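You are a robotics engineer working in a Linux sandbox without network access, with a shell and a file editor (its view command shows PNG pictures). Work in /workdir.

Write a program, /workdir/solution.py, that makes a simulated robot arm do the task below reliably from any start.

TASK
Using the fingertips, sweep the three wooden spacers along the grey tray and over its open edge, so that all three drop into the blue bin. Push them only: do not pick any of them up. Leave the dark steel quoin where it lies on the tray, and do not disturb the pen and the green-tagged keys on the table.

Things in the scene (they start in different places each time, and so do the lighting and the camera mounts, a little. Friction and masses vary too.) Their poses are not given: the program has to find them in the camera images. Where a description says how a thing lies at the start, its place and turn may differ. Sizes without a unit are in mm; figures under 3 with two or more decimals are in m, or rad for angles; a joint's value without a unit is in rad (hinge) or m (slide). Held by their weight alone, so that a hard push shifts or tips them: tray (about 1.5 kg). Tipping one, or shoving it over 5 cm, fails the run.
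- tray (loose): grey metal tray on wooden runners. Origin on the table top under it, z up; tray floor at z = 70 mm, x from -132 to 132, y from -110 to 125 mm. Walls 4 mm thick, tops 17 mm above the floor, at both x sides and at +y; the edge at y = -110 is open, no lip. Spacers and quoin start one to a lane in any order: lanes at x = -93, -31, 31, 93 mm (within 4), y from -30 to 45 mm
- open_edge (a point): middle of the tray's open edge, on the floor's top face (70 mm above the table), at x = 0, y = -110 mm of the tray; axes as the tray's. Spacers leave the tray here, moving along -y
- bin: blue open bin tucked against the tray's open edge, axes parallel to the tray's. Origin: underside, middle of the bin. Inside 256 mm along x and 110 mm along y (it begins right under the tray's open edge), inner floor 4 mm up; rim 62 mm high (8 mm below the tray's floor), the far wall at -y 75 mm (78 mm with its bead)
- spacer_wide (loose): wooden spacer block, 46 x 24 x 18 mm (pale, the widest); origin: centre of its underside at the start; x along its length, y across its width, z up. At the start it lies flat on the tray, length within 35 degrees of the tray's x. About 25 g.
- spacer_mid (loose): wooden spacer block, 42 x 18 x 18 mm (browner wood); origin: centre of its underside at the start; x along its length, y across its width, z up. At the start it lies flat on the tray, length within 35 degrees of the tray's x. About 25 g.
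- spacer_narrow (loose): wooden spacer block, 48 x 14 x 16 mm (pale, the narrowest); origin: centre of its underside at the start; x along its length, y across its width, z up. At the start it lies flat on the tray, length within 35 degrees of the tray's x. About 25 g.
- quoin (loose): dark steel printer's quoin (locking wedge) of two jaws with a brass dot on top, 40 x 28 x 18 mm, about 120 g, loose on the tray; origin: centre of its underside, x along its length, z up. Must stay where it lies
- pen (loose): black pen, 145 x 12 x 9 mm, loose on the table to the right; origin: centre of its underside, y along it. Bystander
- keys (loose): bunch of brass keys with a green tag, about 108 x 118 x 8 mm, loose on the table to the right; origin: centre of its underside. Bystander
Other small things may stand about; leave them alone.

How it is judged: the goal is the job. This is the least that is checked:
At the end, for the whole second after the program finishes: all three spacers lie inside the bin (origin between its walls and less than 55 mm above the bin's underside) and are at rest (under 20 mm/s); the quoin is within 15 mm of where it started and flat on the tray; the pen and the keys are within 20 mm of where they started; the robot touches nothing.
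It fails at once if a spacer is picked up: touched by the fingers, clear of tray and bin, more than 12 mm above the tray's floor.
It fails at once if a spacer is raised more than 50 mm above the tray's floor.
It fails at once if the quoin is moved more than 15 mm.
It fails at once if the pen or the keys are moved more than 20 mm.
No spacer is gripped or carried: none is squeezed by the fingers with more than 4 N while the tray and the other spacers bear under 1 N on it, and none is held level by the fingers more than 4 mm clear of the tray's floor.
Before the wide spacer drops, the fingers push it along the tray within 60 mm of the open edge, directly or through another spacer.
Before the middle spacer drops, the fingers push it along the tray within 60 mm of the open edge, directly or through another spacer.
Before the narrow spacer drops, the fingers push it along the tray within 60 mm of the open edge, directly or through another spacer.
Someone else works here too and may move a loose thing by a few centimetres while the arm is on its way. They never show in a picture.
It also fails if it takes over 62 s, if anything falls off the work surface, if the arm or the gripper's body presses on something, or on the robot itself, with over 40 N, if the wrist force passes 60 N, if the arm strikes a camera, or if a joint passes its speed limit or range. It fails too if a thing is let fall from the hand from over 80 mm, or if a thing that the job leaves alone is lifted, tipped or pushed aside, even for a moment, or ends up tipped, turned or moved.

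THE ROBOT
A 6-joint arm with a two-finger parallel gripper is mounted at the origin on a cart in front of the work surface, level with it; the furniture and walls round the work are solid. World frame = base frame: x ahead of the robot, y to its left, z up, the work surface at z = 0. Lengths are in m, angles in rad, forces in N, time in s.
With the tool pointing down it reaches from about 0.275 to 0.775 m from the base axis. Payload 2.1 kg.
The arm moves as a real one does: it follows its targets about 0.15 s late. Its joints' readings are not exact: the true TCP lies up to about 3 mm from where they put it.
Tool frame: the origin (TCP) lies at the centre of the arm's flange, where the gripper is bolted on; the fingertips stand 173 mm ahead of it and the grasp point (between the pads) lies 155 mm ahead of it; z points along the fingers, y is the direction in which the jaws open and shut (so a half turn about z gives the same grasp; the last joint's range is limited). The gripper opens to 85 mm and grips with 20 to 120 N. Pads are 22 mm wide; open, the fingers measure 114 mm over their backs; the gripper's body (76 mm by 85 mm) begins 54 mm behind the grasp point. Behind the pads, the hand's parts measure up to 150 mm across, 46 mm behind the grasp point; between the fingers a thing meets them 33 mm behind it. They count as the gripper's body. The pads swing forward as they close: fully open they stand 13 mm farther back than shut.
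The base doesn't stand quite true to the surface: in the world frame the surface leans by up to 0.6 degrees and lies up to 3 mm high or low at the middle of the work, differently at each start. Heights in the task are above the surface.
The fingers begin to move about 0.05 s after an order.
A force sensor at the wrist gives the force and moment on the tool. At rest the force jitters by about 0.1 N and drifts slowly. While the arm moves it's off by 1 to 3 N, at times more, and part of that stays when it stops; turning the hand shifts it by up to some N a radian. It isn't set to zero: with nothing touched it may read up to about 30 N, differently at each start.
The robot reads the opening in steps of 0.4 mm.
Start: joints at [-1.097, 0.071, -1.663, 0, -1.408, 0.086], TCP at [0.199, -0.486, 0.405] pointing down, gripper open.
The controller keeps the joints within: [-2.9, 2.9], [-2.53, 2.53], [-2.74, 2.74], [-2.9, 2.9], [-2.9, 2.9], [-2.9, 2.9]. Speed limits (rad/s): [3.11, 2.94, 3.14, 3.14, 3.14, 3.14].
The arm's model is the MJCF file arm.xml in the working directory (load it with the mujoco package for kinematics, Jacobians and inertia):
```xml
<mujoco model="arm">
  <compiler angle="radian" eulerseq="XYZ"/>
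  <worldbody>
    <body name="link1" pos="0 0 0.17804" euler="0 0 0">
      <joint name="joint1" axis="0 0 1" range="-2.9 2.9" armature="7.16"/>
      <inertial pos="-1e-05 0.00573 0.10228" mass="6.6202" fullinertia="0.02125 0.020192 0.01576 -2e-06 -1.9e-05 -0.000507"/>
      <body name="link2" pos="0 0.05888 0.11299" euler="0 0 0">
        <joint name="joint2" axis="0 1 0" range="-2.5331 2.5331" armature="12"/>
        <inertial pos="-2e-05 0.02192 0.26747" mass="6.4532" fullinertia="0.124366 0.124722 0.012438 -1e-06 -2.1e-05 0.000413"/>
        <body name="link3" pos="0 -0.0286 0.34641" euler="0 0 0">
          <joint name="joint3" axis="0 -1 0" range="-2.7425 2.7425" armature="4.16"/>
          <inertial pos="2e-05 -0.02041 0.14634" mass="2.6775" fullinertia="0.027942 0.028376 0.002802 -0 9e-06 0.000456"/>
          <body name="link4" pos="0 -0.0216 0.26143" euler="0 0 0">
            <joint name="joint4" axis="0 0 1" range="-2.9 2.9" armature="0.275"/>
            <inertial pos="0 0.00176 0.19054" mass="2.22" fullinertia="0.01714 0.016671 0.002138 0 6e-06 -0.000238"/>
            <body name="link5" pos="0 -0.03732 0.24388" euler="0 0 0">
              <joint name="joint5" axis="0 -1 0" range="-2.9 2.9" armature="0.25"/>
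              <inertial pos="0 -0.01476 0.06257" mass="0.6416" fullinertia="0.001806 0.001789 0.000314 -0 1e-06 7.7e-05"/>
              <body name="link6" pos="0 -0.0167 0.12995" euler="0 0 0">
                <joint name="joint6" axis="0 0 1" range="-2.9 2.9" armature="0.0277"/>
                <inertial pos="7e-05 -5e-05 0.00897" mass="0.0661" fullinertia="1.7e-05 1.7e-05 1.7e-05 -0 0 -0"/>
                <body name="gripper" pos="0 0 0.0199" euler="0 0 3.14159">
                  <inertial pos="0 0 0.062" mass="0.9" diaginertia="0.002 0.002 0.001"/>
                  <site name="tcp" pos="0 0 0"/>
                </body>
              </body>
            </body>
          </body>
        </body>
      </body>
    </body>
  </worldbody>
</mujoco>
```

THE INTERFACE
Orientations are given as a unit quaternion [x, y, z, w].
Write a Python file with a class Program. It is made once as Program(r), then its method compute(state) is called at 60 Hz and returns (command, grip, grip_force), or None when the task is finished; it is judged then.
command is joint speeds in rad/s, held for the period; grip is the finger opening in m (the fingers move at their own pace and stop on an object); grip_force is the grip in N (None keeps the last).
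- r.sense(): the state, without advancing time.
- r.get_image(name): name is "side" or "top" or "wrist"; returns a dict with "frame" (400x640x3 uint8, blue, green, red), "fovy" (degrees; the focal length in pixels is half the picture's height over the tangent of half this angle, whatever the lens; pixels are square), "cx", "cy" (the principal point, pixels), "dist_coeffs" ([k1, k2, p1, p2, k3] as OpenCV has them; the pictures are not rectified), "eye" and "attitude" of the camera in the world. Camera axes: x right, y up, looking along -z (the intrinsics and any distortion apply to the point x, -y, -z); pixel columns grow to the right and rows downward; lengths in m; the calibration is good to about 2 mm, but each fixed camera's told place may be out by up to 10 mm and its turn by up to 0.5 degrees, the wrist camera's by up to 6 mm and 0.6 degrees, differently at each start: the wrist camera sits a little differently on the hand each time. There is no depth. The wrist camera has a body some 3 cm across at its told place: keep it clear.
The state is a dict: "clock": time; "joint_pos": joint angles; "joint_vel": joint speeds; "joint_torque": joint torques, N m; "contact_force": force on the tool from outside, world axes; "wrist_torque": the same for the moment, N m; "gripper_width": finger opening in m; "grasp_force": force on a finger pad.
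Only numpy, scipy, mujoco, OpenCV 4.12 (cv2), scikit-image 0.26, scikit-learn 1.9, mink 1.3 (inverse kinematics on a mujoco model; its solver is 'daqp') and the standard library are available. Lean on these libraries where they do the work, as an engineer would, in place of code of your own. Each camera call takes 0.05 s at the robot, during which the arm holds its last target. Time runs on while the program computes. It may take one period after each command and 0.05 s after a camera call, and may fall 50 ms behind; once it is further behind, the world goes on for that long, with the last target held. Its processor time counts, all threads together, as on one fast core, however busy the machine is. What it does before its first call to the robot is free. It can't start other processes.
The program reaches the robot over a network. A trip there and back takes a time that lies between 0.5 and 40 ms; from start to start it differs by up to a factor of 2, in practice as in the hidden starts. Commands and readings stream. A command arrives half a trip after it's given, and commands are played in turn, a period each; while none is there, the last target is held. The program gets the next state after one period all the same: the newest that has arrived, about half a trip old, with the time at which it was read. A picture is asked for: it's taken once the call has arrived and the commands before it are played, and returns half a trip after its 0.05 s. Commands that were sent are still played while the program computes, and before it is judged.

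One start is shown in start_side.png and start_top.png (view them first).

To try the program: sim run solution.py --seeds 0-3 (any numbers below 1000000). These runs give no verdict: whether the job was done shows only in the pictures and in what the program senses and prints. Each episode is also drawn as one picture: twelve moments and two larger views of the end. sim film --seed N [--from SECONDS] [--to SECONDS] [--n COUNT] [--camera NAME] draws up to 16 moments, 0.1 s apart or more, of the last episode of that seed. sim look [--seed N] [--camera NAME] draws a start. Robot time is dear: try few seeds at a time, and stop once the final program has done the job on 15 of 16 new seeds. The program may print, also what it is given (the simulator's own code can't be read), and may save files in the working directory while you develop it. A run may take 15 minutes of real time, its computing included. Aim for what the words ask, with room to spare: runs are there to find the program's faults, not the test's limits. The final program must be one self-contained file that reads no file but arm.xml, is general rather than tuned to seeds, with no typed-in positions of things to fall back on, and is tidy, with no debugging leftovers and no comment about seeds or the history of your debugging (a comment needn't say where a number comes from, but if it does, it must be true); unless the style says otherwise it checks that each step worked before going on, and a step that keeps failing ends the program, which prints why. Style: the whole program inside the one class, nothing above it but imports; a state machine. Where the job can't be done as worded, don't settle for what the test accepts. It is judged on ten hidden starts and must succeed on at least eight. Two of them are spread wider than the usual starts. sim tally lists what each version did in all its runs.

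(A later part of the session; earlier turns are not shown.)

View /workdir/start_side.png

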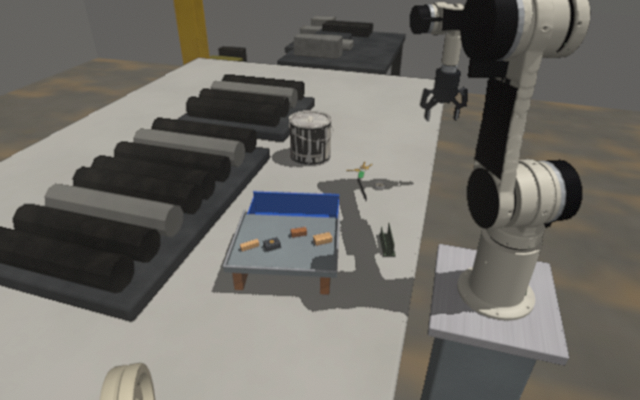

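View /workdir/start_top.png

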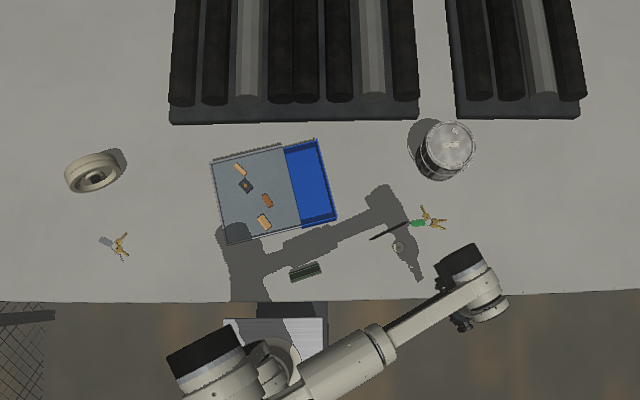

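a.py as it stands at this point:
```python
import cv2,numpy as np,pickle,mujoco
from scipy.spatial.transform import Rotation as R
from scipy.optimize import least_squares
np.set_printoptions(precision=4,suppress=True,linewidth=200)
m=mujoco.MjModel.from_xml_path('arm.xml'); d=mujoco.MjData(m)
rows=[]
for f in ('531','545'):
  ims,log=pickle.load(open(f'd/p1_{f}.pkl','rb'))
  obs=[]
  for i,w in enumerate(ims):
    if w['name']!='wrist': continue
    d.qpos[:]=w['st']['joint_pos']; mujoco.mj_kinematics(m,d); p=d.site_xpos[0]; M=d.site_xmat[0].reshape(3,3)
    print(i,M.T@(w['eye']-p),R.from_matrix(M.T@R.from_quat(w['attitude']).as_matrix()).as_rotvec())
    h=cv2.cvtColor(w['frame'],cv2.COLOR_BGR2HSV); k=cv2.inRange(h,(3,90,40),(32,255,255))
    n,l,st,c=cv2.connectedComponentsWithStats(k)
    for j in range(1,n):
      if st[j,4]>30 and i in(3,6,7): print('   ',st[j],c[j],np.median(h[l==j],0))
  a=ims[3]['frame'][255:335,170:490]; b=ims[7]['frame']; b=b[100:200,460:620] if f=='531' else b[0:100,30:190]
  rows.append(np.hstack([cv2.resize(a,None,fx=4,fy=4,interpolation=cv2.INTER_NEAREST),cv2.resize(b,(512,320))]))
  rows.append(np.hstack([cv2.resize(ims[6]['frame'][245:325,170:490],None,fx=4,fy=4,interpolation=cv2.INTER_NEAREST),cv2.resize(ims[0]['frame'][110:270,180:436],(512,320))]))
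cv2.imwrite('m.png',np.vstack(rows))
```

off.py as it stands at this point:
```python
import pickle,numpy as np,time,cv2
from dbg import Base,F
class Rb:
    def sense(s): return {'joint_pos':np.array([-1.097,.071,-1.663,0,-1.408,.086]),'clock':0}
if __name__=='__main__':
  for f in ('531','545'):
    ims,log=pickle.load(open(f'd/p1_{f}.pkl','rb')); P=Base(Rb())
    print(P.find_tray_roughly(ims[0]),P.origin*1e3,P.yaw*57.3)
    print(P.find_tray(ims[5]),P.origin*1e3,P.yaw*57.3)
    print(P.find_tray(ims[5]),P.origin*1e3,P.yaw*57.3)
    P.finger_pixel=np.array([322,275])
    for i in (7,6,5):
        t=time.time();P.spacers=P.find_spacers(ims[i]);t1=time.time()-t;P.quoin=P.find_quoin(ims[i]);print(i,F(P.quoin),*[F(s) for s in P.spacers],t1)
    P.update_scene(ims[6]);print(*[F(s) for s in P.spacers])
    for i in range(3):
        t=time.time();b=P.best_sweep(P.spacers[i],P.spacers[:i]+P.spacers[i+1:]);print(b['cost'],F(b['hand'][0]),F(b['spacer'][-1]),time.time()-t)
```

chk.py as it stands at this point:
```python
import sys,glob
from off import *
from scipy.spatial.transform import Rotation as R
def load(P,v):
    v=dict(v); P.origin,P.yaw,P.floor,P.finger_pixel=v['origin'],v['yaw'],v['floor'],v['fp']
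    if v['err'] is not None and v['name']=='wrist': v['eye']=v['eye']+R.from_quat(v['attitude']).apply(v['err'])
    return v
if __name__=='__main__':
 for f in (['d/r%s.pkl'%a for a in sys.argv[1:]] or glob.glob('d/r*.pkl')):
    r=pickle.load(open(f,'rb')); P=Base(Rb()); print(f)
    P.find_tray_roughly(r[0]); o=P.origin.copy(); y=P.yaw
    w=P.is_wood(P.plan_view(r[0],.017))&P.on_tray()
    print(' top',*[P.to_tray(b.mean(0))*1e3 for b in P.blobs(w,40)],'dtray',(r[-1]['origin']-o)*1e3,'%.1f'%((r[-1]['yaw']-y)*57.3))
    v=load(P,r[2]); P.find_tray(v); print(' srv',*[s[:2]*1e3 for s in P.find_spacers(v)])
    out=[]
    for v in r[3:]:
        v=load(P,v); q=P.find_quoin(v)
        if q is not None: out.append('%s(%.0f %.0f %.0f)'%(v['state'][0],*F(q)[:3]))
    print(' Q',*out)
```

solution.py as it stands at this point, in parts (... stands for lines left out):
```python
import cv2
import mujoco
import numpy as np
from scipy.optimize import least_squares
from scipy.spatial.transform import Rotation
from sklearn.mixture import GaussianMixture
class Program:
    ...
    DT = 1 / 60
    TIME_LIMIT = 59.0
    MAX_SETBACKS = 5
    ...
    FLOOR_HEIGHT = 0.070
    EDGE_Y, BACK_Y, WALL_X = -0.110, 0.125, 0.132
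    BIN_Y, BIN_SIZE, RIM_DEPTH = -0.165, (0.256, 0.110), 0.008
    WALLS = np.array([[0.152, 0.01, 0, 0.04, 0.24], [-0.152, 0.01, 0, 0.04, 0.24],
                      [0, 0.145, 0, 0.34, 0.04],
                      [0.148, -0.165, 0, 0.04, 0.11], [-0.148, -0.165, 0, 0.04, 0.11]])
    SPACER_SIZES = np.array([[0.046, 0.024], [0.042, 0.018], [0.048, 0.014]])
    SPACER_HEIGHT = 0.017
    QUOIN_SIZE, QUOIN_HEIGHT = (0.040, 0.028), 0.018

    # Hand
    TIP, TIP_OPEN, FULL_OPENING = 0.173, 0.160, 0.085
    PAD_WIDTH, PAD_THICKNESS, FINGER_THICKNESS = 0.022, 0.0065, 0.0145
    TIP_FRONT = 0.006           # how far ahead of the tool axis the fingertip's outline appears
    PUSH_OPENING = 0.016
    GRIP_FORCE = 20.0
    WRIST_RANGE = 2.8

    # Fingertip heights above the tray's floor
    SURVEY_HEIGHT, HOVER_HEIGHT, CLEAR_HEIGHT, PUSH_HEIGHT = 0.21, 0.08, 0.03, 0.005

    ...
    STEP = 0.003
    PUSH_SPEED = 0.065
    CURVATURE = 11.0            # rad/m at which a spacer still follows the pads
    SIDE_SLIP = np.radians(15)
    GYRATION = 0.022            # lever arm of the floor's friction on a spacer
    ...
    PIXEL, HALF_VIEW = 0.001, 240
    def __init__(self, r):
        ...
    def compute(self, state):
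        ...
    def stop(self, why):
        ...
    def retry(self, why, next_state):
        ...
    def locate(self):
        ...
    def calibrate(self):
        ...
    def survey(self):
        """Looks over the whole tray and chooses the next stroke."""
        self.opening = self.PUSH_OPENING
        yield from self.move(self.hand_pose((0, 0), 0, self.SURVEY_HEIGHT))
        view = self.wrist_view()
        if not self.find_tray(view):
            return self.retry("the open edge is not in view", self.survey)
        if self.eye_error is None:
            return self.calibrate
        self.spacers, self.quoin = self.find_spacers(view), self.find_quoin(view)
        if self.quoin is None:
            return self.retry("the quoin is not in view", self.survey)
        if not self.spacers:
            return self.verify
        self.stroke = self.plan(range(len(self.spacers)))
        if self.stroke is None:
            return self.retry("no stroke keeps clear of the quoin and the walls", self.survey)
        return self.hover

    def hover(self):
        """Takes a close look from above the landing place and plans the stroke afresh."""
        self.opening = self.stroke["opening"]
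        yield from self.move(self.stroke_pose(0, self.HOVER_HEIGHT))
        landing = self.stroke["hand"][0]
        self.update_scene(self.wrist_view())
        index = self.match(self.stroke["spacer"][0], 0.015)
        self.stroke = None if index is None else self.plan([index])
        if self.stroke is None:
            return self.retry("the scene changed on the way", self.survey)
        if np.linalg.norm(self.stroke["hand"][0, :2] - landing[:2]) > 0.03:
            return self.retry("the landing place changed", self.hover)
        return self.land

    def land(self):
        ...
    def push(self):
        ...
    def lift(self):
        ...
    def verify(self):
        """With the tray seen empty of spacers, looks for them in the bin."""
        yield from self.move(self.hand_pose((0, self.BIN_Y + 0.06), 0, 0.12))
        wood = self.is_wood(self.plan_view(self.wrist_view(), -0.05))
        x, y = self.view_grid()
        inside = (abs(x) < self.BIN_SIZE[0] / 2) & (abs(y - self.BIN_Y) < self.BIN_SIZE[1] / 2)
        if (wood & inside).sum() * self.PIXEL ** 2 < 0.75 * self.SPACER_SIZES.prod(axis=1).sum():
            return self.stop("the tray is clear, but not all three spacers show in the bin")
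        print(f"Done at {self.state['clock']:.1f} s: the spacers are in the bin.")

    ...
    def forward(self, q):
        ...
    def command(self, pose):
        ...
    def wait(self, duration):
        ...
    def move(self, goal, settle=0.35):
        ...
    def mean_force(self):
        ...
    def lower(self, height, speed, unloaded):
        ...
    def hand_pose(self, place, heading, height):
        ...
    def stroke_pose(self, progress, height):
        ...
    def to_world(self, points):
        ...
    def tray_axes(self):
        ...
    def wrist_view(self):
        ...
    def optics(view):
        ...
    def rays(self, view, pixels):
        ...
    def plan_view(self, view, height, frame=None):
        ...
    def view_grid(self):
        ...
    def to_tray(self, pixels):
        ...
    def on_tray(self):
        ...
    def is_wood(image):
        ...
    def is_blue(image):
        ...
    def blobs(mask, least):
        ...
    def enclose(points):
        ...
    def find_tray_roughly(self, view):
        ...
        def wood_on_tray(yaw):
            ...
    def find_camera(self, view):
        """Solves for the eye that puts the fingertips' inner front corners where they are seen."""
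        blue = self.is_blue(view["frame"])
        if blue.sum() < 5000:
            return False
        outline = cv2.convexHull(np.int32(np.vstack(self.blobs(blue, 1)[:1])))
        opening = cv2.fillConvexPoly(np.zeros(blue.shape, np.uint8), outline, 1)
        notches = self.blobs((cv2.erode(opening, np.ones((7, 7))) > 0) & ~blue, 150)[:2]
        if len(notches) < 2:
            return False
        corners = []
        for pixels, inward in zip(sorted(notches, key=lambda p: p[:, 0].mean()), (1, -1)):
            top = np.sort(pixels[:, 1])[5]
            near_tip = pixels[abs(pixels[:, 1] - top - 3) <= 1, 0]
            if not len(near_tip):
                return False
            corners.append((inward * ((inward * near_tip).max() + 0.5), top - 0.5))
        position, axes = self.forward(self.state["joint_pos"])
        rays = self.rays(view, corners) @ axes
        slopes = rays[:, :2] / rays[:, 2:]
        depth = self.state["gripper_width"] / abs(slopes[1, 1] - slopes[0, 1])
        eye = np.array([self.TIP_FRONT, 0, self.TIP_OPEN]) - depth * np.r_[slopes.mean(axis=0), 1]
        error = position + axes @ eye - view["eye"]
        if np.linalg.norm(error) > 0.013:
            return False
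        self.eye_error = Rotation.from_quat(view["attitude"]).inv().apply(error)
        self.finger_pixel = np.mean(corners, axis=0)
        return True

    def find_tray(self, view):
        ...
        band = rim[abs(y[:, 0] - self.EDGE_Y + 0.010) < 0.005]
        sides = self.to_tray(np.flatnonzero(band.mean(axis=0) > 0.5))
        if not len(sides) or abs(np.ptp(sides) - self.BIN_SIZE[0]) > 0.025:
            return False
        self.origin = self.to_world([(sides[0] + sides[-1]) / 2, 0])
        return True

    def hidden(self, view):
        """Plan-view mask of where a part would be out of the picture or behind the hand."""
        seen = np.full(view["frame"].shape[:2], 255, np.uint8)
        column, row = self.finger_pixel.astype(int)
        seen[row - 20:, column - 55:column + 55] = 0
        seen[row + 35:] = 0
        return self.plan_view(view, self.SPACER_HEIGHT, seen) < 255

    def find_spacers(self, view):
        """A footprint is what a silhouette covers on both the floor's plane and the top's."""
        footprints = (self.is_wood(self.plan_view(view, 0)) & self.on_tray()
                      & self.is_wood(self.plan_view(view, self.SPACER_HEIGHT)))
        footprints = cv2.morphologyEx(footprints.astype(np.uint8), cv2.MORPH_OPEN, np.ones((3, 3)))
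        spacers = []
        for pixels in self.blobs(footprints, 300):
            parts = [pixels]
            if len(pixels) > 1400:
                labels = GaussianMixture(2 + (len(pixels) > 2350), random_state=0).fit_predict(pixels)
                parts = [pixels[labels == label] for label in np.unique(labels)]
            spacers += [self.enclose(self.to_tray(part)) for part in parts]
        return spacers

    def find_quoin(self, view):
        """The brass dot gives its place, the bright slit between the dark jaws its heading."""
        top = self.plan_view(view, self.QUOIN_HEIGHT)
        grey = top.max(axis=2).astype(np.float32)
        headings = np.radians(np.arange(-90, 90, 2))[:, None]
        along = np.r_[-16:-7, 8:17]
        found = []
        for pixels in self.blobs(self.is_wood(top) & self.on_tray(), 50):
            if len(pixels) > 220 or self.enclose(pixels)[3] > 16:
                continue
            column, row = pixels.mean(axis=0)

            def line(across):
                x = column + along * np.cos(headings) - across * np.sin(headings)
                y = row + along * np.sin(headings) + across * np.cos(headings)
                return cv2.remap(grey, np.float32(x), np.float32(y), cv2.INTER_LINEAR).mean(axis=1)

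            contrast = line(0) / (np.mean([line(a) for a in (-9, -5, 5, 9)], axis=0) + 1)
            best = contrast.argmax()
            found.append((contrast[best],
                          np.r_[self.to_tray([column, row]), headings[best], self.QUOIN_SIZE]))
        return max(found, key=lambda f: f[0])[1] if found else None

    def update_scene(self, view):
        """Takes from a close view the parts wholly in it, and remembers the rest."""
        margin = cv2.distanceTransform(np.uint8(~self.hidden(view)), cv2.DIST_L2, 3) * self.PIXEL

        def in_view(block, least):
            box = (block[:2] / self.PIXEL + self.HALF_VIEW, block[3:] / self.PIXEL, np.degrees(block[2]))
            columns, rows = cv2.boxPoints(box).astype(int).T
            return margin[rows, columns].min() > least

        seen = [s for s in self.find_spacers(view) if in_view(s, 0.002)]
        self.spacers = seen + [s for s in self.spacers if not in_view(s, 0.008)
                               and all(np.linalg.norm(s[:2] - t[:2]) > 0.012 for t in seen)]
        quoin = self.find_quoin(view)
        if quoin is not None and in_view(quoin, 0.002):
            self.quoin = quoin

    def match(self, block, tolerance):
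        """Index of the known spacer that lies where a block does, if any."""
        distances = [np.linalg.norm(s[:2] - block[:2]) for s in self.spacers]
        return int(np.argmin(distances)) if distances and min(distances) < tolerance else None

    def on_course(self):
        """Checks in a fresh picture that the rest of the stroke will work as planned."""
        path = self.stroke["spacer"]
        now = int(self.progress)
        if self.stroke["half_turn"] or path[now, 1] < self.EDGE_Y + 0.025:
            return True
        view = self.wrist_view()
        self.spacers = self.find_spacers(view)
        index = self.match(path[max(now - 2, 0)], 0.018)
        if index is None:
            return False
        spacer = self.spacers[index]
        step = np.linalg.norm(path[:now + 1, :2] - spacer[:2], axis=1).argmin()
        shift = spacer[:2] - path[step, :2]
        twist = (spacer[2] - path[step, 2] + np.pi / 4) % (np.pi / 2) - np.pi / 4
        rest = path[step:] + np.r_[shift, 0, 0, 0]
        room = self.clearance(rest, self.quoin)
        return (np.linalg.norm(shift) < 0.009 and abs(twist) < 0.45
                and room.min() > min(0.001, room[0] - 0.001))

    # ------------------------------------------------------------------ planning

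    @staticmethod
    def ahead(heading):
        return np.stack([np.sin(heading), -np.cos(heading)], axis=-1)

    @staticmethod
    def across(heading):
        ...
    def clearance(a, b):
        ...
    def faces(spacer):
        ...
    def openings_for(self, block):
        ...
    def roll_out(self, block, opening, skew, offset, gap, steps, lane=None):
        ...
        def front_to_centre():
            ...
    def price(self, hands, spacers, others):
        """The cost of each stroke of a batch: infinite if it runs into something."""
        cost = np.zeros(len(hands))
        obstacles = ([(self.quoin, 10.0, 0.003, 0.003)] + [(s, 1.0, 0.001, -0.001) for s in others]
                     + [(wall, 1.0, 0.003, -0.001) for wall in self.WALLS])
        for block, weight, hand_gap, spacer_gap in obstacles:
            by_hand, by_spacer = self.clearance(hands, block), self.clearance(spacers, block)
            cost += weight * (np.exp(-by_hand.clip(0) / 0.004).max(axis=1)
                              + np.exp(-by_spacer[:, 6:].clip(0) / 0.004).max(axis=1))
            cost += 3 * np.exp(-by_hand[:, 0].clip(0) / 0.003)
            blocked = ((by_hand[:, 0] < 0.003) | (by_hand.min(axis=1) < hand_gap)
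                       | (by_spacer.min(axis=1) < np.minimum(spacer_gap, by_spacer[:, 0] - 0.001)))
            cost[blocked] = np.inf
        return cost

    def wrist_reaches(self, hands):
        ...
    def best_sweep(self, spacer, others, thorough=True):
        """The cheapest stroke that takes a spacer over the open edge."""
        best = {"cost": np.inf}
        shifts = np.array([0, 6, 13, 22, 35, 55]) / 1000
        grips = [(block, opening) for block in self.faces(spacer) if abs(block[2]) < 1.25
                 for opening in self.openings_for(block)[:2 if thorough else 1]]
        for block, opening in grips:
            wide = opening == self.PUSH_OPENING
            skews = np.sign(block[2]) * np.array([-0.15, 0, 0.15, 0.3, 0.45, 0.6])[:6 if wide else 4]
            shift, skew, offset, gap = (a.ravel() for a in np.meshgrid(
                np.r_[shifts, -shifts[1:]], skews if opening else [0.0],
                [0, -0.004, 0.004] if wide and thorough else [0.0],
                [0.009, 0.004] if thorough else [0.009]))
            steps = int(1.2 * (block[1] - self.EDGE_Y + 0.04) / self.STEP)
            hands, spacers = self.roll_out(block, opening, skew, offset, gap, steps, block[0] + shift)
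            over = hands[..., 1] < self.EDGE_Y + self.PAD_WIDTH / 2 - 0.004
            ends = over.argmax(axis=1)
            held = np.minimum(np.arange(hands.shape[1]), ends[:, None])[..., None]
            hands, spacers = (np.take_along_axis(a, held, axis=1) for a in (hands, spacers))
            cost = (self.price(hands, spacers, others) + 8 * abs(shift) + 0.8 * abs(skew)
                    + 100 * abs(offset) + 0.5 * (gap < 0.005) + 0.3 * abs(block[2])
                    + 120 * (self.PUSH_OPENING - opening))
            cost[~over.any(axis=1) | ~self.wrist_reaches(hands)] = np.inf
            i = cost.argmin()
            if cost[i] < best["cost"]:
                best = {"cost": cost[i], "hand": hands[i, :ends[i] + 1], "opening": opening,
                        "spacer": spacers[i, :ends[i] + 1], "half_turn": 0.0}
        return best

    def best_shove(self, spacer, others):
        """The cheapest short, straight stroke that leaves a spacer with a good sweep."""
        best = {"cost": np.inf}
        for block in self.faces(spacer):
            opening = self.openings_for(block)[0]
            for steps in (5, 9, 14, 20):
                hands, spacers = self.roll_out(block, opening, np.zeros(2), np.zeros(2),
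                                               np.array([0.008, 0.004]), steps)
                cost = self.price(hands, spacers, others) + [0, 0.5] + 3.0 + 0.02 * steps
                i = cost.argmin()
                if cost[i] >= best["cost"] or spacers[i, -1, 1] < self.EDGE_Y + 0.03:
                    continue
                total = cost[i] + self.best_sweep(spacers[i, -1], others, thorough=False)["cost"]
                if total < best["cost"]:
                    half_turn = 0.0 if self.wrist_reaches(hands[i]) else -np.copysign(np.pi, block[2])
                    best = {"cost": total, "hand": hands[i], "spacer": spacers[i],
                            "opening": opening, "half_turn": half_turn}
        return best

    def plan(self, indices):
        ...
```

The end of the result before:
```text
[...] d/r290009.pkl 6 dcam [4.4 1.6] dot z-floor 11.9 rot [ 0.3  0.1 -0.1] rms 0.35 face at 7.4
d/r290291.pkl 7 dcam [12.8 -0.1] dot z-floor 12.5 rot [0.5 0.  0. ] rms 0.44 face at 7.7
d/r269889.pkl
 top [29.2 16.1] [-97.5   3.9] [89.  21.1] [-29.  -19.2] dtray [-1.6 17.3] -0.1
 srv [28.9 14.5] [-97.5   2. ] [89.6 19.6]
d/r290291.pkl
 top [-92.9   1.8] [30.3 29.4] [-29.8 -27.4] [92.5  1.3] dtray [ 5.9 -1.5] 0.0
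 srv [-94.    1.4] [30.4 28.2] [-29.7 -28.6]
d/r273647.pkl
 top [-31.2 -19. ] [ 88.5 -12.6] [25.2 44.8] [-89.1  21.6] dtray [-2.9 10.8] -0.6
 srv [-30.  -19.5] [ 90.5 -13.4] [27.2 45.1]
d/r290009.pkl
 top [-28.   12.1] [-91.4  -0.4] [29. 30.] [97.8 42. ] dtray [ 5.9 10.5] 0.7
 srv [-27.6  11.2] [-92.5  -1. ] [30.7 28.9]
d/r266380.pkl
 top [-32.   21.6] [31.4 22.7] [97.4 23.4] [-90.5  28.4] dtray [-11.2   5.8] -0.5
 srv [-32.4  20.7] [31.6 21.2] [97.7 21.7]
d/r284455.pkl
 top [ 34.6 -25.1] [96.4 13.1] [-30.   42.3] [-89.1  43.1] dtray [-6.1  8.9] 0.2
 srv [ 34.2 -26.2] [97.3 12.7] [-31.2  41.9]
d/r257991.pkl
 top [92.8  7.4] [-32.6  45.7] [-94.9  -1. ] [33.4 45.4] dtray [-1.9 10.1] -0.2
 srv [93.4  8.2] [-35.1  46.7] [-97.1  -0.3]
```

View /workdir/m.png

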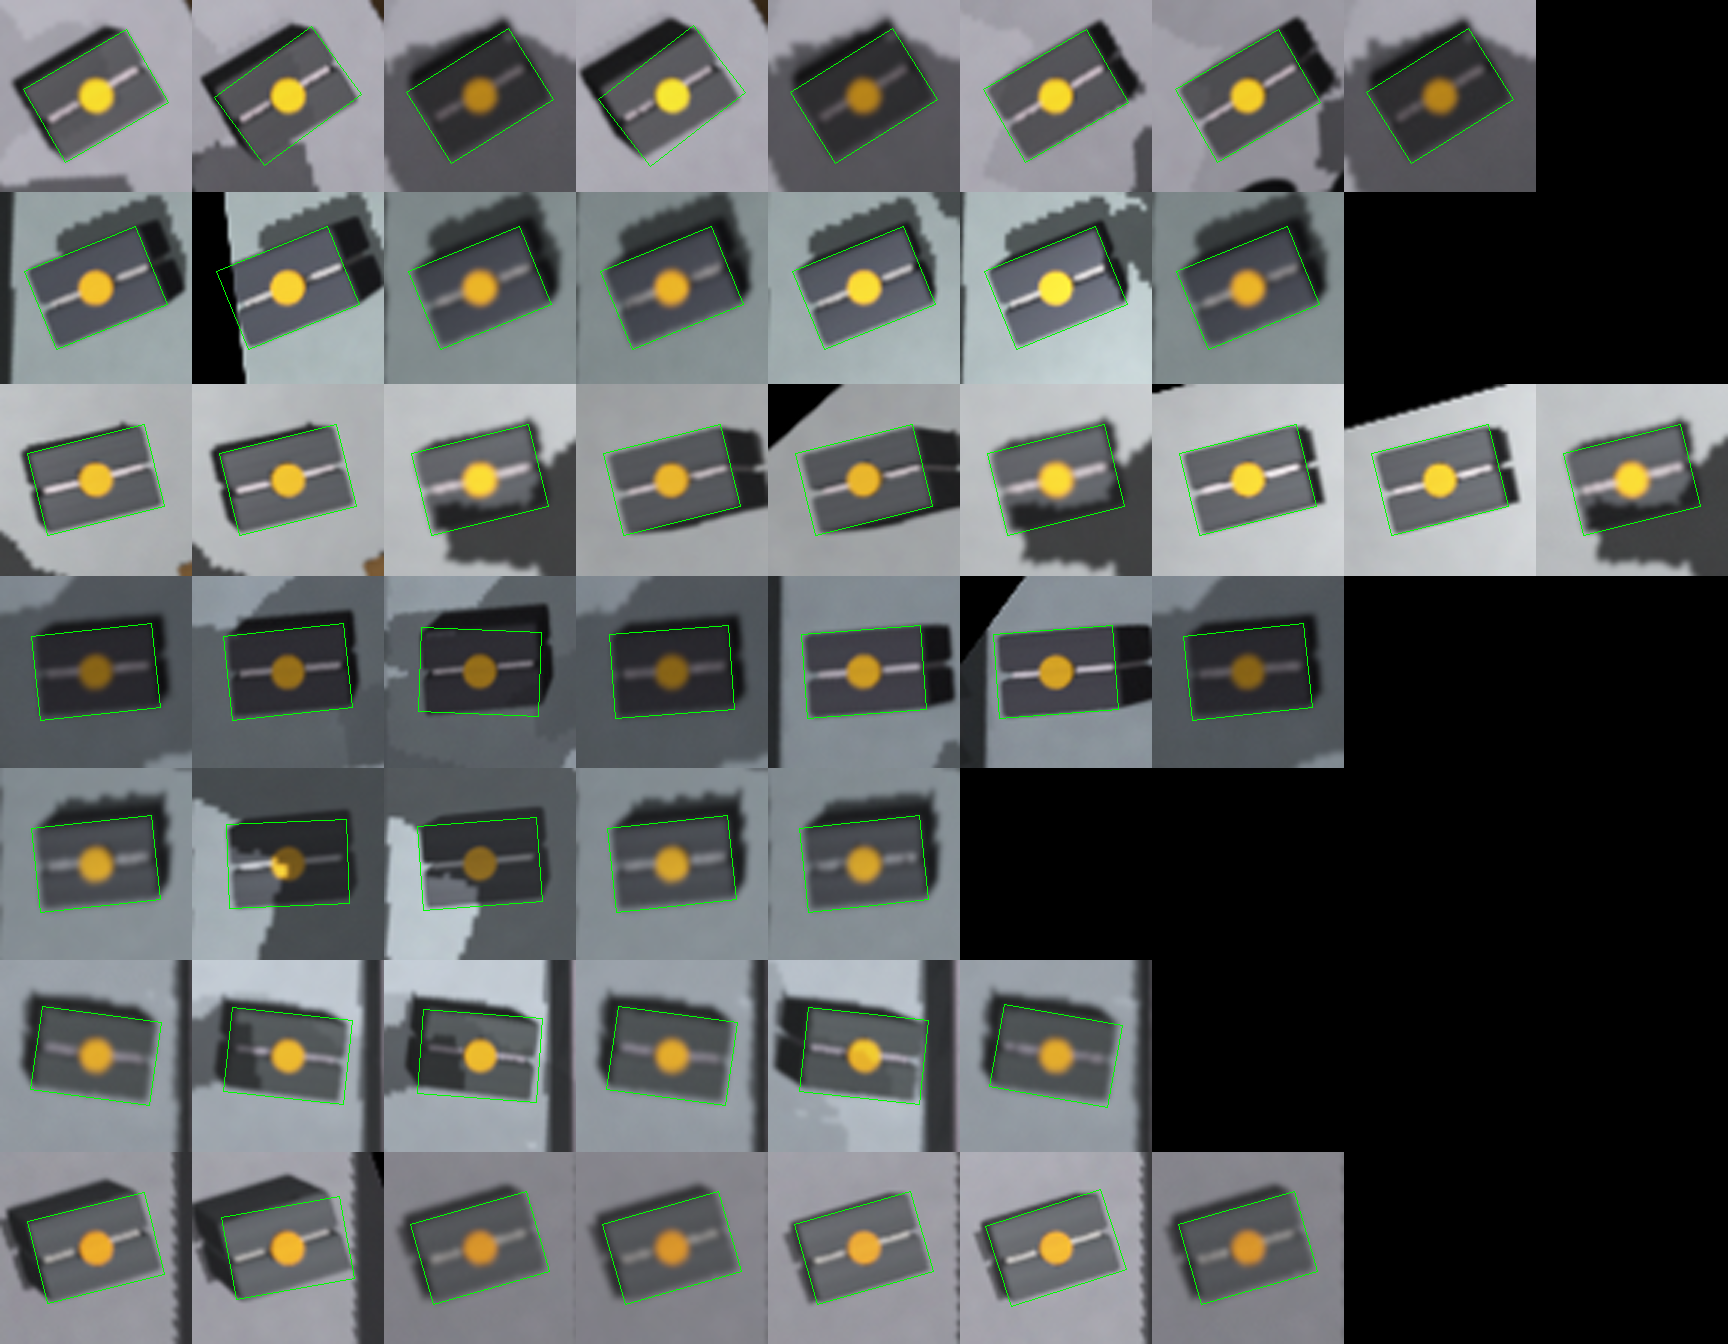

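```bash
cd /workdir; python - <<'E'
s=open('solution.py').read()
def rep(a,b):
    global s
    assert s.count(a)==1,a
    s=s.replace(a,b)
rep('''    TIP_FRONT = 0.006           # how far ahead of the tool axis the fingertip's outline appears
''','''    TIP_FRONT = 0.009           # how far ahead of the tool axis a fingertip's outline appears
    TIP_INSET = 0.001           # and how far inside the pad's face
''')
rep('depth = self.state["gripper_width"] / abs','depth = (self.state["gripper_width"] + 2 * self.TIP_INSET) / abs')
rep('self.hand_pose((0, 0), 0, self.SURVEY_HEIGHT)','self.hand_pose((0, 0.01), 0, self.SURVEY_HEIGHT)')
rep('''            spacers += [self.enclose(self.to_tray(part)) for part in parts]
        return spacers
''','''            spacers += [self.enclose(self.to_tray(part)) for part in parts]
        for spacer in spacers:
            size = self.SPACER_SIZES[abs(self.SPACER_SIZES - spacer[3:] - 0.001).sum(axis=1).argmin()]
            if abs(size - spacer[3:]).max() < 0.005:
                spacer[3:] = np.maximum(size, spacer[3:])
        return spacers
''')
rep('''            contrast = line(0) / (np.mean([line(a) for a in (-9, -5, 5, 9)], axis=0) + 1)
''','''            slit = np.max([line(a) for a in (-1.5, -0.75, 0, 0.75, 1.5)], axis=0)
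            contrast = slit / (np.mean([line(a) for a in (-9, -5, 5, 9)], axis=0) + 1)
''')
a=s.index('    def update_scene'); b=s.index('    def match')
s=s[:a]+'''    def update_scene(self, view):
        """Takes from a close view the parts wholly in it, and remembers the rest.

        Returns False if the quoin should be in the view and is not where it was.
        """
        margin = cv2.distanceTransform(np.uint8(~self.hidden(view)), cv2.DIST_L2, 3) * self.PIXEL

        def in_view(block, least):
            centre, size = block[:2] / self.PIXEL + self.HALF_VIEW, block[3:] / self.PIXEL
            columns, rows = cv2.boxPoints((centre, size, np.degrees(block[2]))).astype(int).T
            return margin[rows, columns].min() > least

        seen = [s for s in self.find_spacers(view) if in_view(s, 0.002)]
        self.spacers = seen + [s for s in self.spacers if not in_view(s, 0.008)
                               and all(np.linalg.norm(s[:2] - t[:2]) > 0.012 for t in seen)]
        quoin = self.find_quoin(view)
        if quoin is None or not in_view(quoin, 0.002):
            return not in_view(self.quoin, 0.008)
        if np.linalg.norm(quoin[:2] - self.quoin[:2]) > 0.010:
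            return False
        self.quoin[:2] = quoin[:2]
        return True

'''+s[b:]
rep('''        self.update_scene(self.wrist_view())
        index = self.match(self.stroke["spacer"][0], 0.015)
        self.stroke = None if index is None else self.plan([index])
''','''        quoin_in_place = self.update_scene(self.wrist_view())
        index = self.match(self.stroke["spacer"][0], 0.015)
        self.stroke = self.plan([index]) if quoin_in_place and index is not None else None
''')
a=s.index('        view = self.wrist_view()\n        self.spacers = self.find_spacers(view)\n        index'); b=s.index('    # ------------------------------------------------------------------ planning')
s=s[:a]+'''        view = self.wrist_view()
        self.spacers = self.find_spacers(view)
        index = self.match(path[max(now - 2, 0)], 0.018)
        if index is None:
            return False
        spacer = self.spacers.pop(index)
        quoin = self.find_quoin(view)
        if quoin is not None and np.linalg.norm(quoin[:2] - self.quoin[:2]) > 0.012:
            return False
        step = np.linalg.norm(path[:now + 1, :2] - spacer[:2], axis=1).argmin()
        shift = spacer[:2] - path[step, :2]
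        twist = (spacer[2] - path[step, 2] + np.pi / 4) % (np.pi / 2) - np.pi / 4
        rest = path[step:] + np.r_[shift, 0, 0, 0]
        room = self.clearance(rest, self.quoin)
        return (np.linalg.norm(shift) < 0.009 and abs(twist) < 0.45
                and room.min() > min(0.001, room[0] - 0.001)
                and all(self.clearance(rest, other).min() > -0.006 for other in self.spacers))

'''+s[b:]
rep('''            return self.stop("the tray is clear, but not all three spacers show in the bin")''','''            return self.retry("not all three spacers show in the bin", self.survey)''')
open('solution.py','w').write(s)
E
python mkdbg.py
cat > mc.py <<'E'
from off import *
import sys
from multiprocessing import Pool
def scene(seed,nudge):
    g=np.random.default_rng(seed); P=Base(Rb()); P.origin=np.array([g.uniform(.5,.6),g.uniform(-.05,.22)]); P.yaw=g.uniform(-.5,.5)
    L=g.permutation([-.093,-.031,.031,.093]); B=[np.r_[L[i]+g.uniform(-.004,.004),g.uniform(-.03,.045),g.uniform(-.61,.61),sz] for i,sz in enumerate([*P.SPACER_SIZES,P.QUOIN_SIZE])]
    while nudge:
        i=g.integers(3); a=g.uniform(0,6.28); b=B[i].copy(); b[:2]+=g.uniform(.02,.04)*np.array([np.cos(a),np.sin(a)]); b[2]+=g.uniform(-.25,.25)
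        if all(P.clearance(b,o)>.002 for o in [*B[:i],*B[i+1:],*P.WALLS]): B[i]=b; break
    P.spacers,P.quoin=B[:3],B[3]; return P
def one(a):
    P=scene(*a); n=0; room=1; tm=0; cm=0; land=1
    while P.spacers and n<7:
        t=time.process_time(); b=P.plan(range(len(P.spacers))); tm+=time.process_time()-t
        if b is None: return (a[0],0,n,room,tm,cm,land)
        n+=1; cm=max(cm,b['cost']); i=P.match(b['spacer'][0],.002)
        room=min(room,P.clearance(b['spacer'],P.quoin).min(),P.clearance(b['hand'],P.quoin).min())
        land=min(land,*[P.clearance(b['hand'][0],o) for o in [P.quoin,*P.WALLS]])
        if b['spacer'][-1,1]<-.11: P.spacers.pop(i)
        else: P.spacers[i]=b['spacer'][-1]
    return (a[0],int(not P.spacers),n,room,tm,cm,land)
if __name__=='__main__':
  for nudge in (0,1):
    with Pool(4) as p: A=np.array(p.map(one,[(s,nudge) for s in range(400)]))
    print('nudge',nudge,'ok',A[:,1].mean(),'strokes',np.bincount(A[:,2].astype(int)),'room pct',np.percentile(A[:,3],[0,1,5,25,50])*1e3,'land',np.percentile(A[:,6],[0,1,5,25,50])*1e3,'time',np.percentile(A[:,4],[50,95,100]),'fail',A[A[:,1]==0,0])
E
OMP_NUM_THREADS=1 python mc.py; python chk.py | grep Q
```

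```text
nudge 0 ok 1.0 strokes [  0   0   0 400] room pct [ 5.7  7.6  9.3 12.7 15. ] land [ 5.8  6.5  8.2 10.5 12.4] time [0.3 0.4 0.4] fail []
nudge 1 ok 0.9775 strokes [  0   3   6 376  15] room pct [ 1.7  2.6  5.7 11.8 15.3] land [ 3.1  4.   6.7 10.  12.1] time [0.3 0.4 0.6] fail [  8. 153. 155. 192. 250. 363. 379. 394. 396.]
 Q h(-32 -24 -14) l(-32 -24 -14) p(-32 -24 -14) p(-32 -24 -14) p(-32 -24 -14) p(-31 -24 -14) s(-31 -22 -14) h(-33 -23 -14) l(-33 -24 -14) p(-33 -24 -14) p(-32 -24 -14) p(-32 -24 -16) p(-31 -23 -14) p(-31 -23 -14) s(-31 -22 -14) h(-30 -23 -14) l(-30 -23 -14) p(-30 -23 -14) p(-30 -23 -14) p(-31 -23 -14) p(-31 -23 -14) p(-31 -23 -14) s(-30 -21 -14)
 Q h(90 -3 -16) l(89 -4 -18) p(87 -6 -16) p(88 -6 -16) p(88 -6 -38) s(90 -2 -16) h(86 -3 -16) s(89 -1 -16) h(89 -3 -16) l(88 -3 -16) p(88 -4 -16) p(88 -4 -16) p(89 -5 -18) p(89 -5 -16) p(89 -7 40) s(90 -2 -16) v(90 -5 20)
 Q h(-95 18 -4) l(-97 18 -6) s(-89 17 -4) h(-88 16 -4) l(-87 15 -4) p(-87 15 -6) p(-88 15 -6) p(12 29 -6) s(-88 17 -4) h(-90 16 -4) l(-89 16 -4) p(-89 15 0) p(-89 16 -6) p(-88 16 -6) p(-88 16 -6) p(-88 16 -6) s(-88 17 -4)
 Q h(96 37 8) s(96 38 8) h(96 36 8) l(96 35 6) p(95 34 6) p(95 34 6) p(95 33 8) s(96 37 8) h(96 35 8) l(95 34 8) p(94 33 8) p(93 33 6) p(93 32 6) p(93 31 28) s(96 37 8)
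 Q h(-90 25 -22) l(-90 25 -22) p(-86 23 -22) p(-88 23 -18) p(-89 24 -22) p(-88 23 -18) s(-91 25 -22) h(-92 24 -22) s(-91 24 -22) h(-88 23 -22) l(-88 23 -22) p(-87 22 -22) p(-88 22 -22) p(-88 22 -22) s(-91 24 -22)
 Q h(-96 40 -4) s(-90 38 -6) h(-90 37 -4) l(-90 36 -6) p(-90 36 -4) p(-90 36 -4) p(-91 36 -6) s(-90 38 -6) h(-89 38 -2) s(-90 38 -6)
 Q h(33 42 -30) l(33 42 -30) p(31 41 -30) p(31 41 -30) p(31 40 -30) s(31 42 -30) h(30 39 -30) l(30 39 -30) p(29 38 -42) p(30 38 -42) p(30 38 32) p(31 38 36) s(31 42 -30) h(33 42 -30) l(33 42 -30) p(33 42 -30) p(34 42 -30) p(34 41 -30) p(33 41 -56) s(32 42 -30)
```

```bash
cd /workdir; python - <<'E'
s=open('solution.py').read()
def rep(a,b):
    global s
    assert s.count(a)==1,a
    s=s.replace(a,b)
a=s.index('    def hidden'); b=s.index('    def find_spacers')
s=s[:a]+'''    def view_margin(self, view):
        """For each plan-view pixel, its distance from the picture's border and from the hand."""
        seen = np.full(view["frame"].shape[:2], 255, np.uint8)
        column, row = self.finger_pixel.astype(int)
        seen[row - 20:, column - 55:column + 55] = 0
        seen[row + 35:] = 0
        seen = np.uint8(self.plan_view(view, self.SPACER_HEIGHT, seen) == 255)
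        return cv2.distanceTransform(seen, cv2.DIST_L2, 3) * self.PIXEL

'''+s[b:]
rep("margin = cv2.distanceTransform(np.uint8(~self.hidden(view)), cv2.DIST_L2, 3) * self.PIXEL","margin = self.view_margin(view)")
rep('''            if len(pixels) > 220 or self.enclose(pixels)[3] > 16:
                continue
            column, row = pixels.mean(axis=0)
''','''            column, row = pixels.mean(axis=0)
            if self.enclose(pixels)[3] > 16 or margin[int(row), int(column)] < 0.012:
                continue
''')
rep('''        grey = top.max''','''        margin = self.view_margin(view)
        grey = top.max''')
open('solution.py','w').write(s)
E
python mkdbg.py; python chk.py | grep Q
cat > viz.py <<'E'
from mc import *
T=[]
for sd in map(int,sys.argv[1:]):
    P=scene(sd,1); im=np.full((360,360,3),255,np.uint8)
    def dr(b,c,t=1): cv2.polylines(im,[np.int32(cv2.boxPoints((b[:2]*1e3+180,b[3:]*1e3,b[2]*57.3)))],True,c,t)
    for w in P.WALLS: dr(w,(99,99,99))
    dr(P.quoin,(0,0,0),2)
    for s in P.spacers: dr(s,(0,120,255),2)
    for n in range(6):
        b=P.plan(range(len(P.spacers))) if P.spacers else None
        if b is None: break
        i=P.match(b['spacer'][0],.002); dr(b['hand'][0],(255,0,0)); cv2.polylines(im,[np.int32(b['spacer'][:,:2]*1e3+180)],False,(0,160,0))
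        if b['spacer'][-1,1]<-.11: P.spacers.pop(i)
        else: P.spacers[i]=b['spacer'][-1]
    for s in P.spacers: dr(s,(0,0,255),2)
    T.append(im[::-1])
while len(T)%5: T.append(T[0]*0)
cv2.imwrite('m.png',np.vstack([np.hstack(T[i:i+5]) for i in range(0,len(T),5)]))
E
python viz.py 8 153 155 192 250 363 379 394 396
```

View /workdir/m.png

```text
 Q h(-32 -24 -14) l(-32 -24 -14) p(-32 -24 -14) p(-32 -24 -14) p(-32 -24 -14) s(-31 -22 -14) h(-33 -23 -14) l(-33 -24 -14) s(-31 -22 -14) h(-30 -23 -14) l(-30 -23 -14) p(-30 -23 -14) p(-30 -23 -14) p(-31 -23 -14) p(-31 -23 -14) s(-30 -21 -14)
 Q h(90 -3 -16) l(89 -4 -18) s(90 -2 -16) s(89 -1 -16) h(89 -3 -16) l(88 -3 -16) p(88 -4 -16) p(88 -4 -16) p(89 -5 -18) s(90 -2 -16)
 Q s(-89 17 -4) h(-88 16 -4) l(-87 15 -4) p(-87 15 -6) s(-88 17 -4) h(-90 16 -4) l(-89 16 -4) s(-88 17 -4)
 Q h(96 37 8) s(96 38 8) h(96 36 8) l(96 35 6) p(95 34 6) s(96 37 8) h(96 35 8) s(96 37 8)
 Q h(-90 25 -22) l(-90 25 -22) s(-91 25 -22) h(-92 24 -22) s(-91 24 -22) h(-88 23 -22) l(-88 23 -22) p(-87 22 -22) p(-88 22 -22) p(-88 22 -22) s(-91 24 -22)
 Q s(-90 38 -6) h(-90 37 -4) l(-90 36 -6) p(-90 36 -4) p(-90 36 -4) s(-90 38 -6) s(-90 38 -6)
 Q h(33 42 -30) l(33 42 -30) p(31 41 -30) p(31 41 -30) s(31 42 -30) h(30 39 -30) l(30 39 -30) s(31 42 -30) h(33 42 -30) l(33 42 -30) s(32 42 -30)
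```

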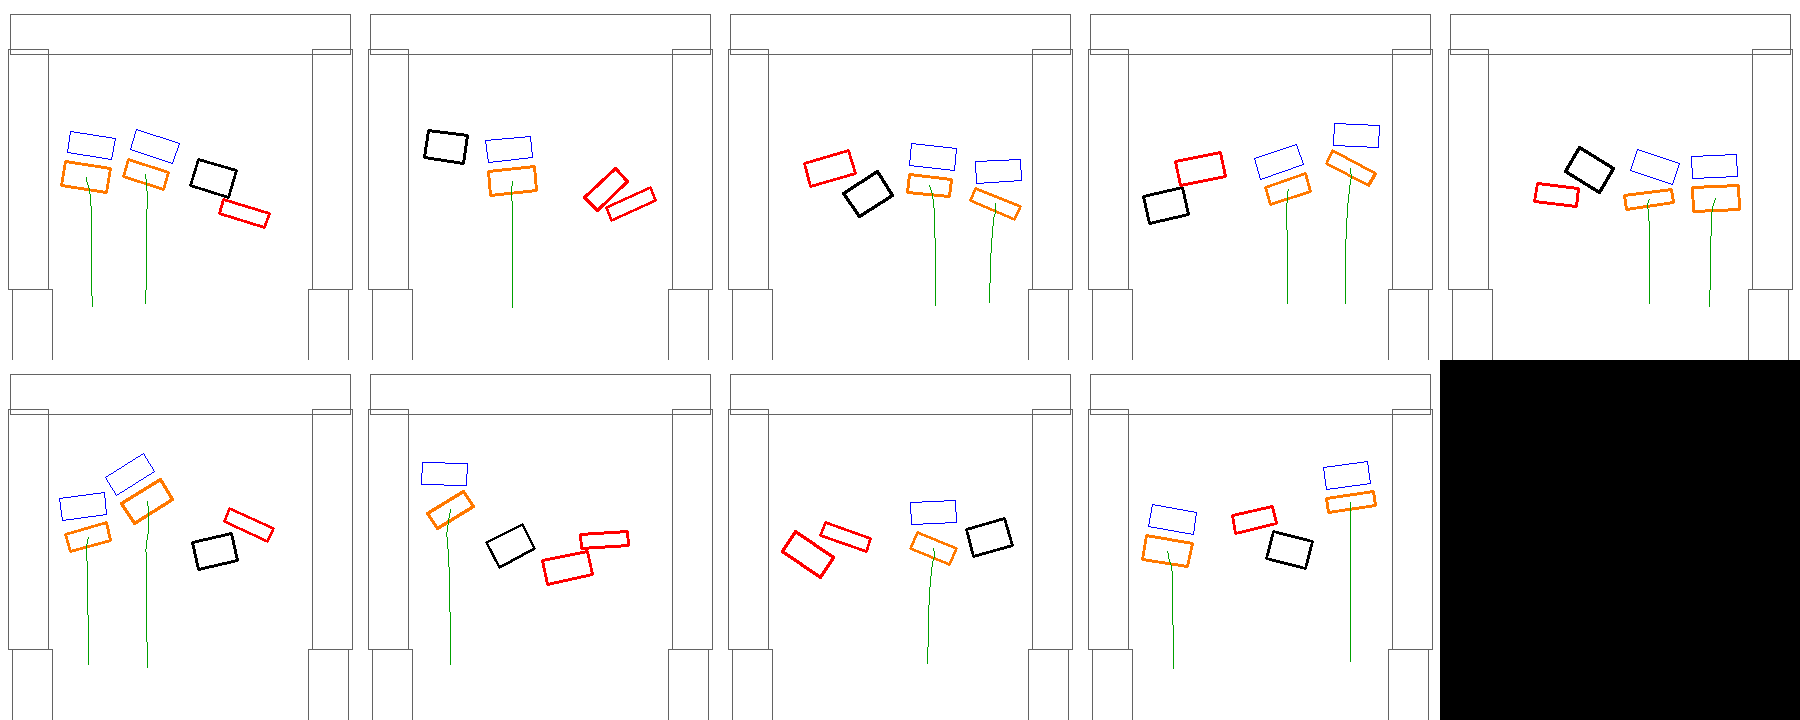

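```bash
cd /workdir; python - <<'E'
s=open('solution.py').read()
def rep(a,b):
    global s
    assert s.count(a)==1,a
    s=s.replace(a,b)
a=s.index('        for block in self.faces(spacer):\n            opening ='); b=s.index('                i = cost.argmin()\n                if cost[i] >=')
s=s[:a]+'''        for block, opening in [(b, o) for b in self.faces(spacer) for o in self.openings_for(b)]:
            reach = opening / 2 + self.PAD_THICKNESS - 0.003
            offset, gap = (a.ravel() for a in np.meshgrid(np.linspace(-reach, reach, 5), [0.008, 0.004]))
            for steps in (5, 9, 14, 20):
                hands, spacers = self.roll_out(block, opening, np.zeros(len(gap)), offset, gap, steps)
                cost = (self.price(hands, spacers, others) + 3.0 + 0.02 * steps
                        + 1.5 * abs(offset) / reach + 0.5 * (gap < 0.005))
'''+s[b:]
rep('''        obstacles = ([(self.quoin, 10.0, 0.003, 0.003)] + [(s, 1.0, 0.001, -0.001) for s in others]
                     + [(wall, 1.0, 0.003, -0.001) for wall in self.WALLS])
''','''        obstacles = [(self.quoin, 10.0, 0.003, 0.003)] + [(w, 1.0, 0.003, -0.001) for w in self.WALLS]
        for other in others:
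            may_be_jostled = self.clearance(other, self.quoin) > 0.035
            obstacles.append((other, 3.0, -np.inf, -np.inf) if may_be_jostled
                             else (other, 3.0, 0.001, -0.001))
''')
rep('''                and all(self.clearance(rest, other).min() > -0.006 for other in self.spacers))''',
'''                and all(self.clearance(rest, other).min() > -0.006 for other in self.spacers
                        if self.clearance(other, self.quoin) < 0.025))''')
open('solution.py','w').write(s)
E
python mkdbg.py; OMP_NUM_THREADS=1 python mc.py
cat dbg.py > dbg2.py; cat >> dbg2.py <<'E'
Base2=Program
class Program(Base2):
    """forces two end-on shoves, one each way"""
    todo=[-1,1]
    def faces(s,sp):
        for b in Base.faces(sp):
            if s.force is None or (b[3]<.034 and np.sign(b[2])==s.force): yield b
    force=None
    def best_sweep(s,*a,**k):
        f,s.force=s.force,None; o=super().best_sweep(*a,**k); s.force=f; return o
    def plan(s,idx):
        b=super().plan(idx)
        if s.todo and len(s.spacers)<3:
            s.force=s.todo[0]
            c=min((s.best_shove(s.spacers[i],s.spacers[:i]+s.spacers[i+1:]) for i in idx),key=lambda x:x['cost']); s.force=None
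            if np.isfinite(c['cost']):
                print('  FORCED',c['cost'],F(c['hand'][0]),F(c['spacer'][-1]),c['half_turn'])
                if s.last=='hover' or len(idx)==1 and s.activity.__name__=='hover': s.todo=s.todo[1:]
                return c
        return b
E
sed -i 's/for steps in (5, 9, 14, 20)/for steps in (11, 14, 20)/' dbg2.py; sim run dbg2.py --seeds 7-8
```

```text
nudge 0 ok 1.0 strokes [  0   0   0 400] room pct [ 5.7  7.6  9.3 12.7 15. ] land [ 5.8  6.5  8.2 10.4 12.3] time [0.3 0.4 0.4] fail []
nudge 1 ok 0.9975 strokes [  0   0   1 381  18] room pct [ 1.7  2.6  5.4 11.7 15. ] land [ 3.1  4.3  6.9  9.9 12.1] time [0.3 0.4 0.9] fail [250.]
seed 7: ran (31.78 s, 0.24 s of it while the program computed)
  peaks (forces smoothed over 0.04 s; joint_speed as a share of its limit): {'wrist_N': 8.36, 'joint_speed': 0.42}
  printed:
    cam True [2.2 2.6 0.8] [320. 269.]
    3.9 survey Q [-29.4   6.7  34.   40.   28. ] S [-97.7  38.6  21.8  47.5  24. ] [ 29.6   5.5 -14.4  42.2  18. ] [98.5 32.3  4.6 48.  14. ]
         cost 0.39 hand [96.3 59.2  4.6] end [  92.5 -123.5   -0.1] room 74.7
    5.2 hover Q [-32.7   4.6  34.   40.   28. ] S [ 27.    2.8 -15.3  42.4  18.4] [97.5 30.2  3.9 49.  14. ] [-97.7  38.6  21.8  47.5  24. ]
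         cost 0.33 hand [95.6 57.2  3.9] end [  91.5 -122.5   -0.1] room 76.4
    13.2 survey Q [-28.7   4.8  34.   40.   28. ] S [-95.3  36.3  22.4  46.   24. ] [ 29.1   3.5 -14.   42.   18. ]
         cost 0.74 hand [33.6 34.3 -5.4] end [  35.1 -123.5    0.1] room 11.7
    14.4 hover Q [-28.    3.2  34.   40.   28. ] S [-94.8  34.5  22.6  46.   24. ] [ 29.9   2.1 -15.3  42.   18. ]
         cost 0.72 hand [35.  32.8 -6.7] end [  35.9 -124.9    0.1] room 11.5
    20.9 survey Q [-28.7   4.3  34.   40.   28. ] S [-95.4  35.8  22.4  46.1  24. ]
         cost 1.18 hand [-96.6  75.  -12. ] end [ -95.5 -127.4    0.2] room 19.8
    22.1 hover Q [-28.7   2.3  34.   40.   28. ] S [-94.2  33.1  23.2  46.   24. ]
         cost 1.09 hand [-99.2  70.5  -2.6] end [ -94.3 -126.3    0.2] room 18.1
    Done at 30.4 s: the spacers are in the bin.
    origin [494.2 105.4] yaw 1.1 floor 76.5 file 273011
seed 8: ran (31.47 s, 0.19 s of it while the program computed)
  peaks (forces smoothed over 0.04 s; joint_speed as a share of its limit): {'wrist_N': 8.13, 'joint_speed': 0.32}
  printed:
    cam True [2.4 4.  1.5] [319.5 272. ]
    4.2 survey Q [-32.8   7.6  10.   40.   28. ] S [ 30.  -14.2  -9.5  46.7  24.3] [-89.7   1.4 -17.1  42.   18.1] [93.2 15.  -5.7 48.  14. ]
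         cost 0.40 hand [95.9 41.9 -5.7] end [  93.2 -123.    -0. ] room 79.9
    5.5 hover Q [-34.4   7.5  10.   40.   28. ] S [ 29.4 -14.7  -9.2  46.3  24.6] [93.2 15.  -5.7 48.5 14. ] [-89.7   1.4 -17.1  42.   18.1]
         cost 0.39 hand [95.9 41.8 -5.7] end [  93.3 -123.1   -0. ] room 81.3
    13.9 survey Q [-33.7   6.6  10.   40.   28. ] S [ 29.1 -14.7  -9.1  46.8  24.3] [-90.4   0.4 -16.4  42.   18.1]
         cost 0.20 hand [34.2 17.  -9.1] end [  29.2 -128.9   -0.2] room 18.5
    15.1 hover Q [-33.3   6.3  10.   40.   28. ] S [ 29.9 -15.5  -9.1  46.6  24. ] [-90.3   0.1 -16.9  42.2  18.1]
         cost 0.18 hand [35.  16.1 -9.1] end [  30.  -126.7   -0.2] room 19.1
    21.3 survey Q [-32.9   7.1  10.   40.   28. ] S [-89.7   0.8 -15.9  42.   18.1]
         cost 1.55 hand [-88.1  32.6  -7.4] end [ -89.6 -125.3   -0.2] room 12.2
    22.5 hover Q [-32.    4.7  10.   40.   28. ] S [-88.   -1.4 -17.1  42.3  18. ]
         cost 1.81 hand [-85.8  30.3  -8.5] end [ -87.9 -124.5   -0.2] room 11.0
    Done at 30.1 s: the spacers are in the bin.
    origin [522.2 138.8] yaw 16.4 floor 71.4 file 261317
seed 7 drawn, picture: /workdir/pics/film_12_7.png
seed 8 drawn, picture: /workdir/pics/film_12_8.png
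2 run
```

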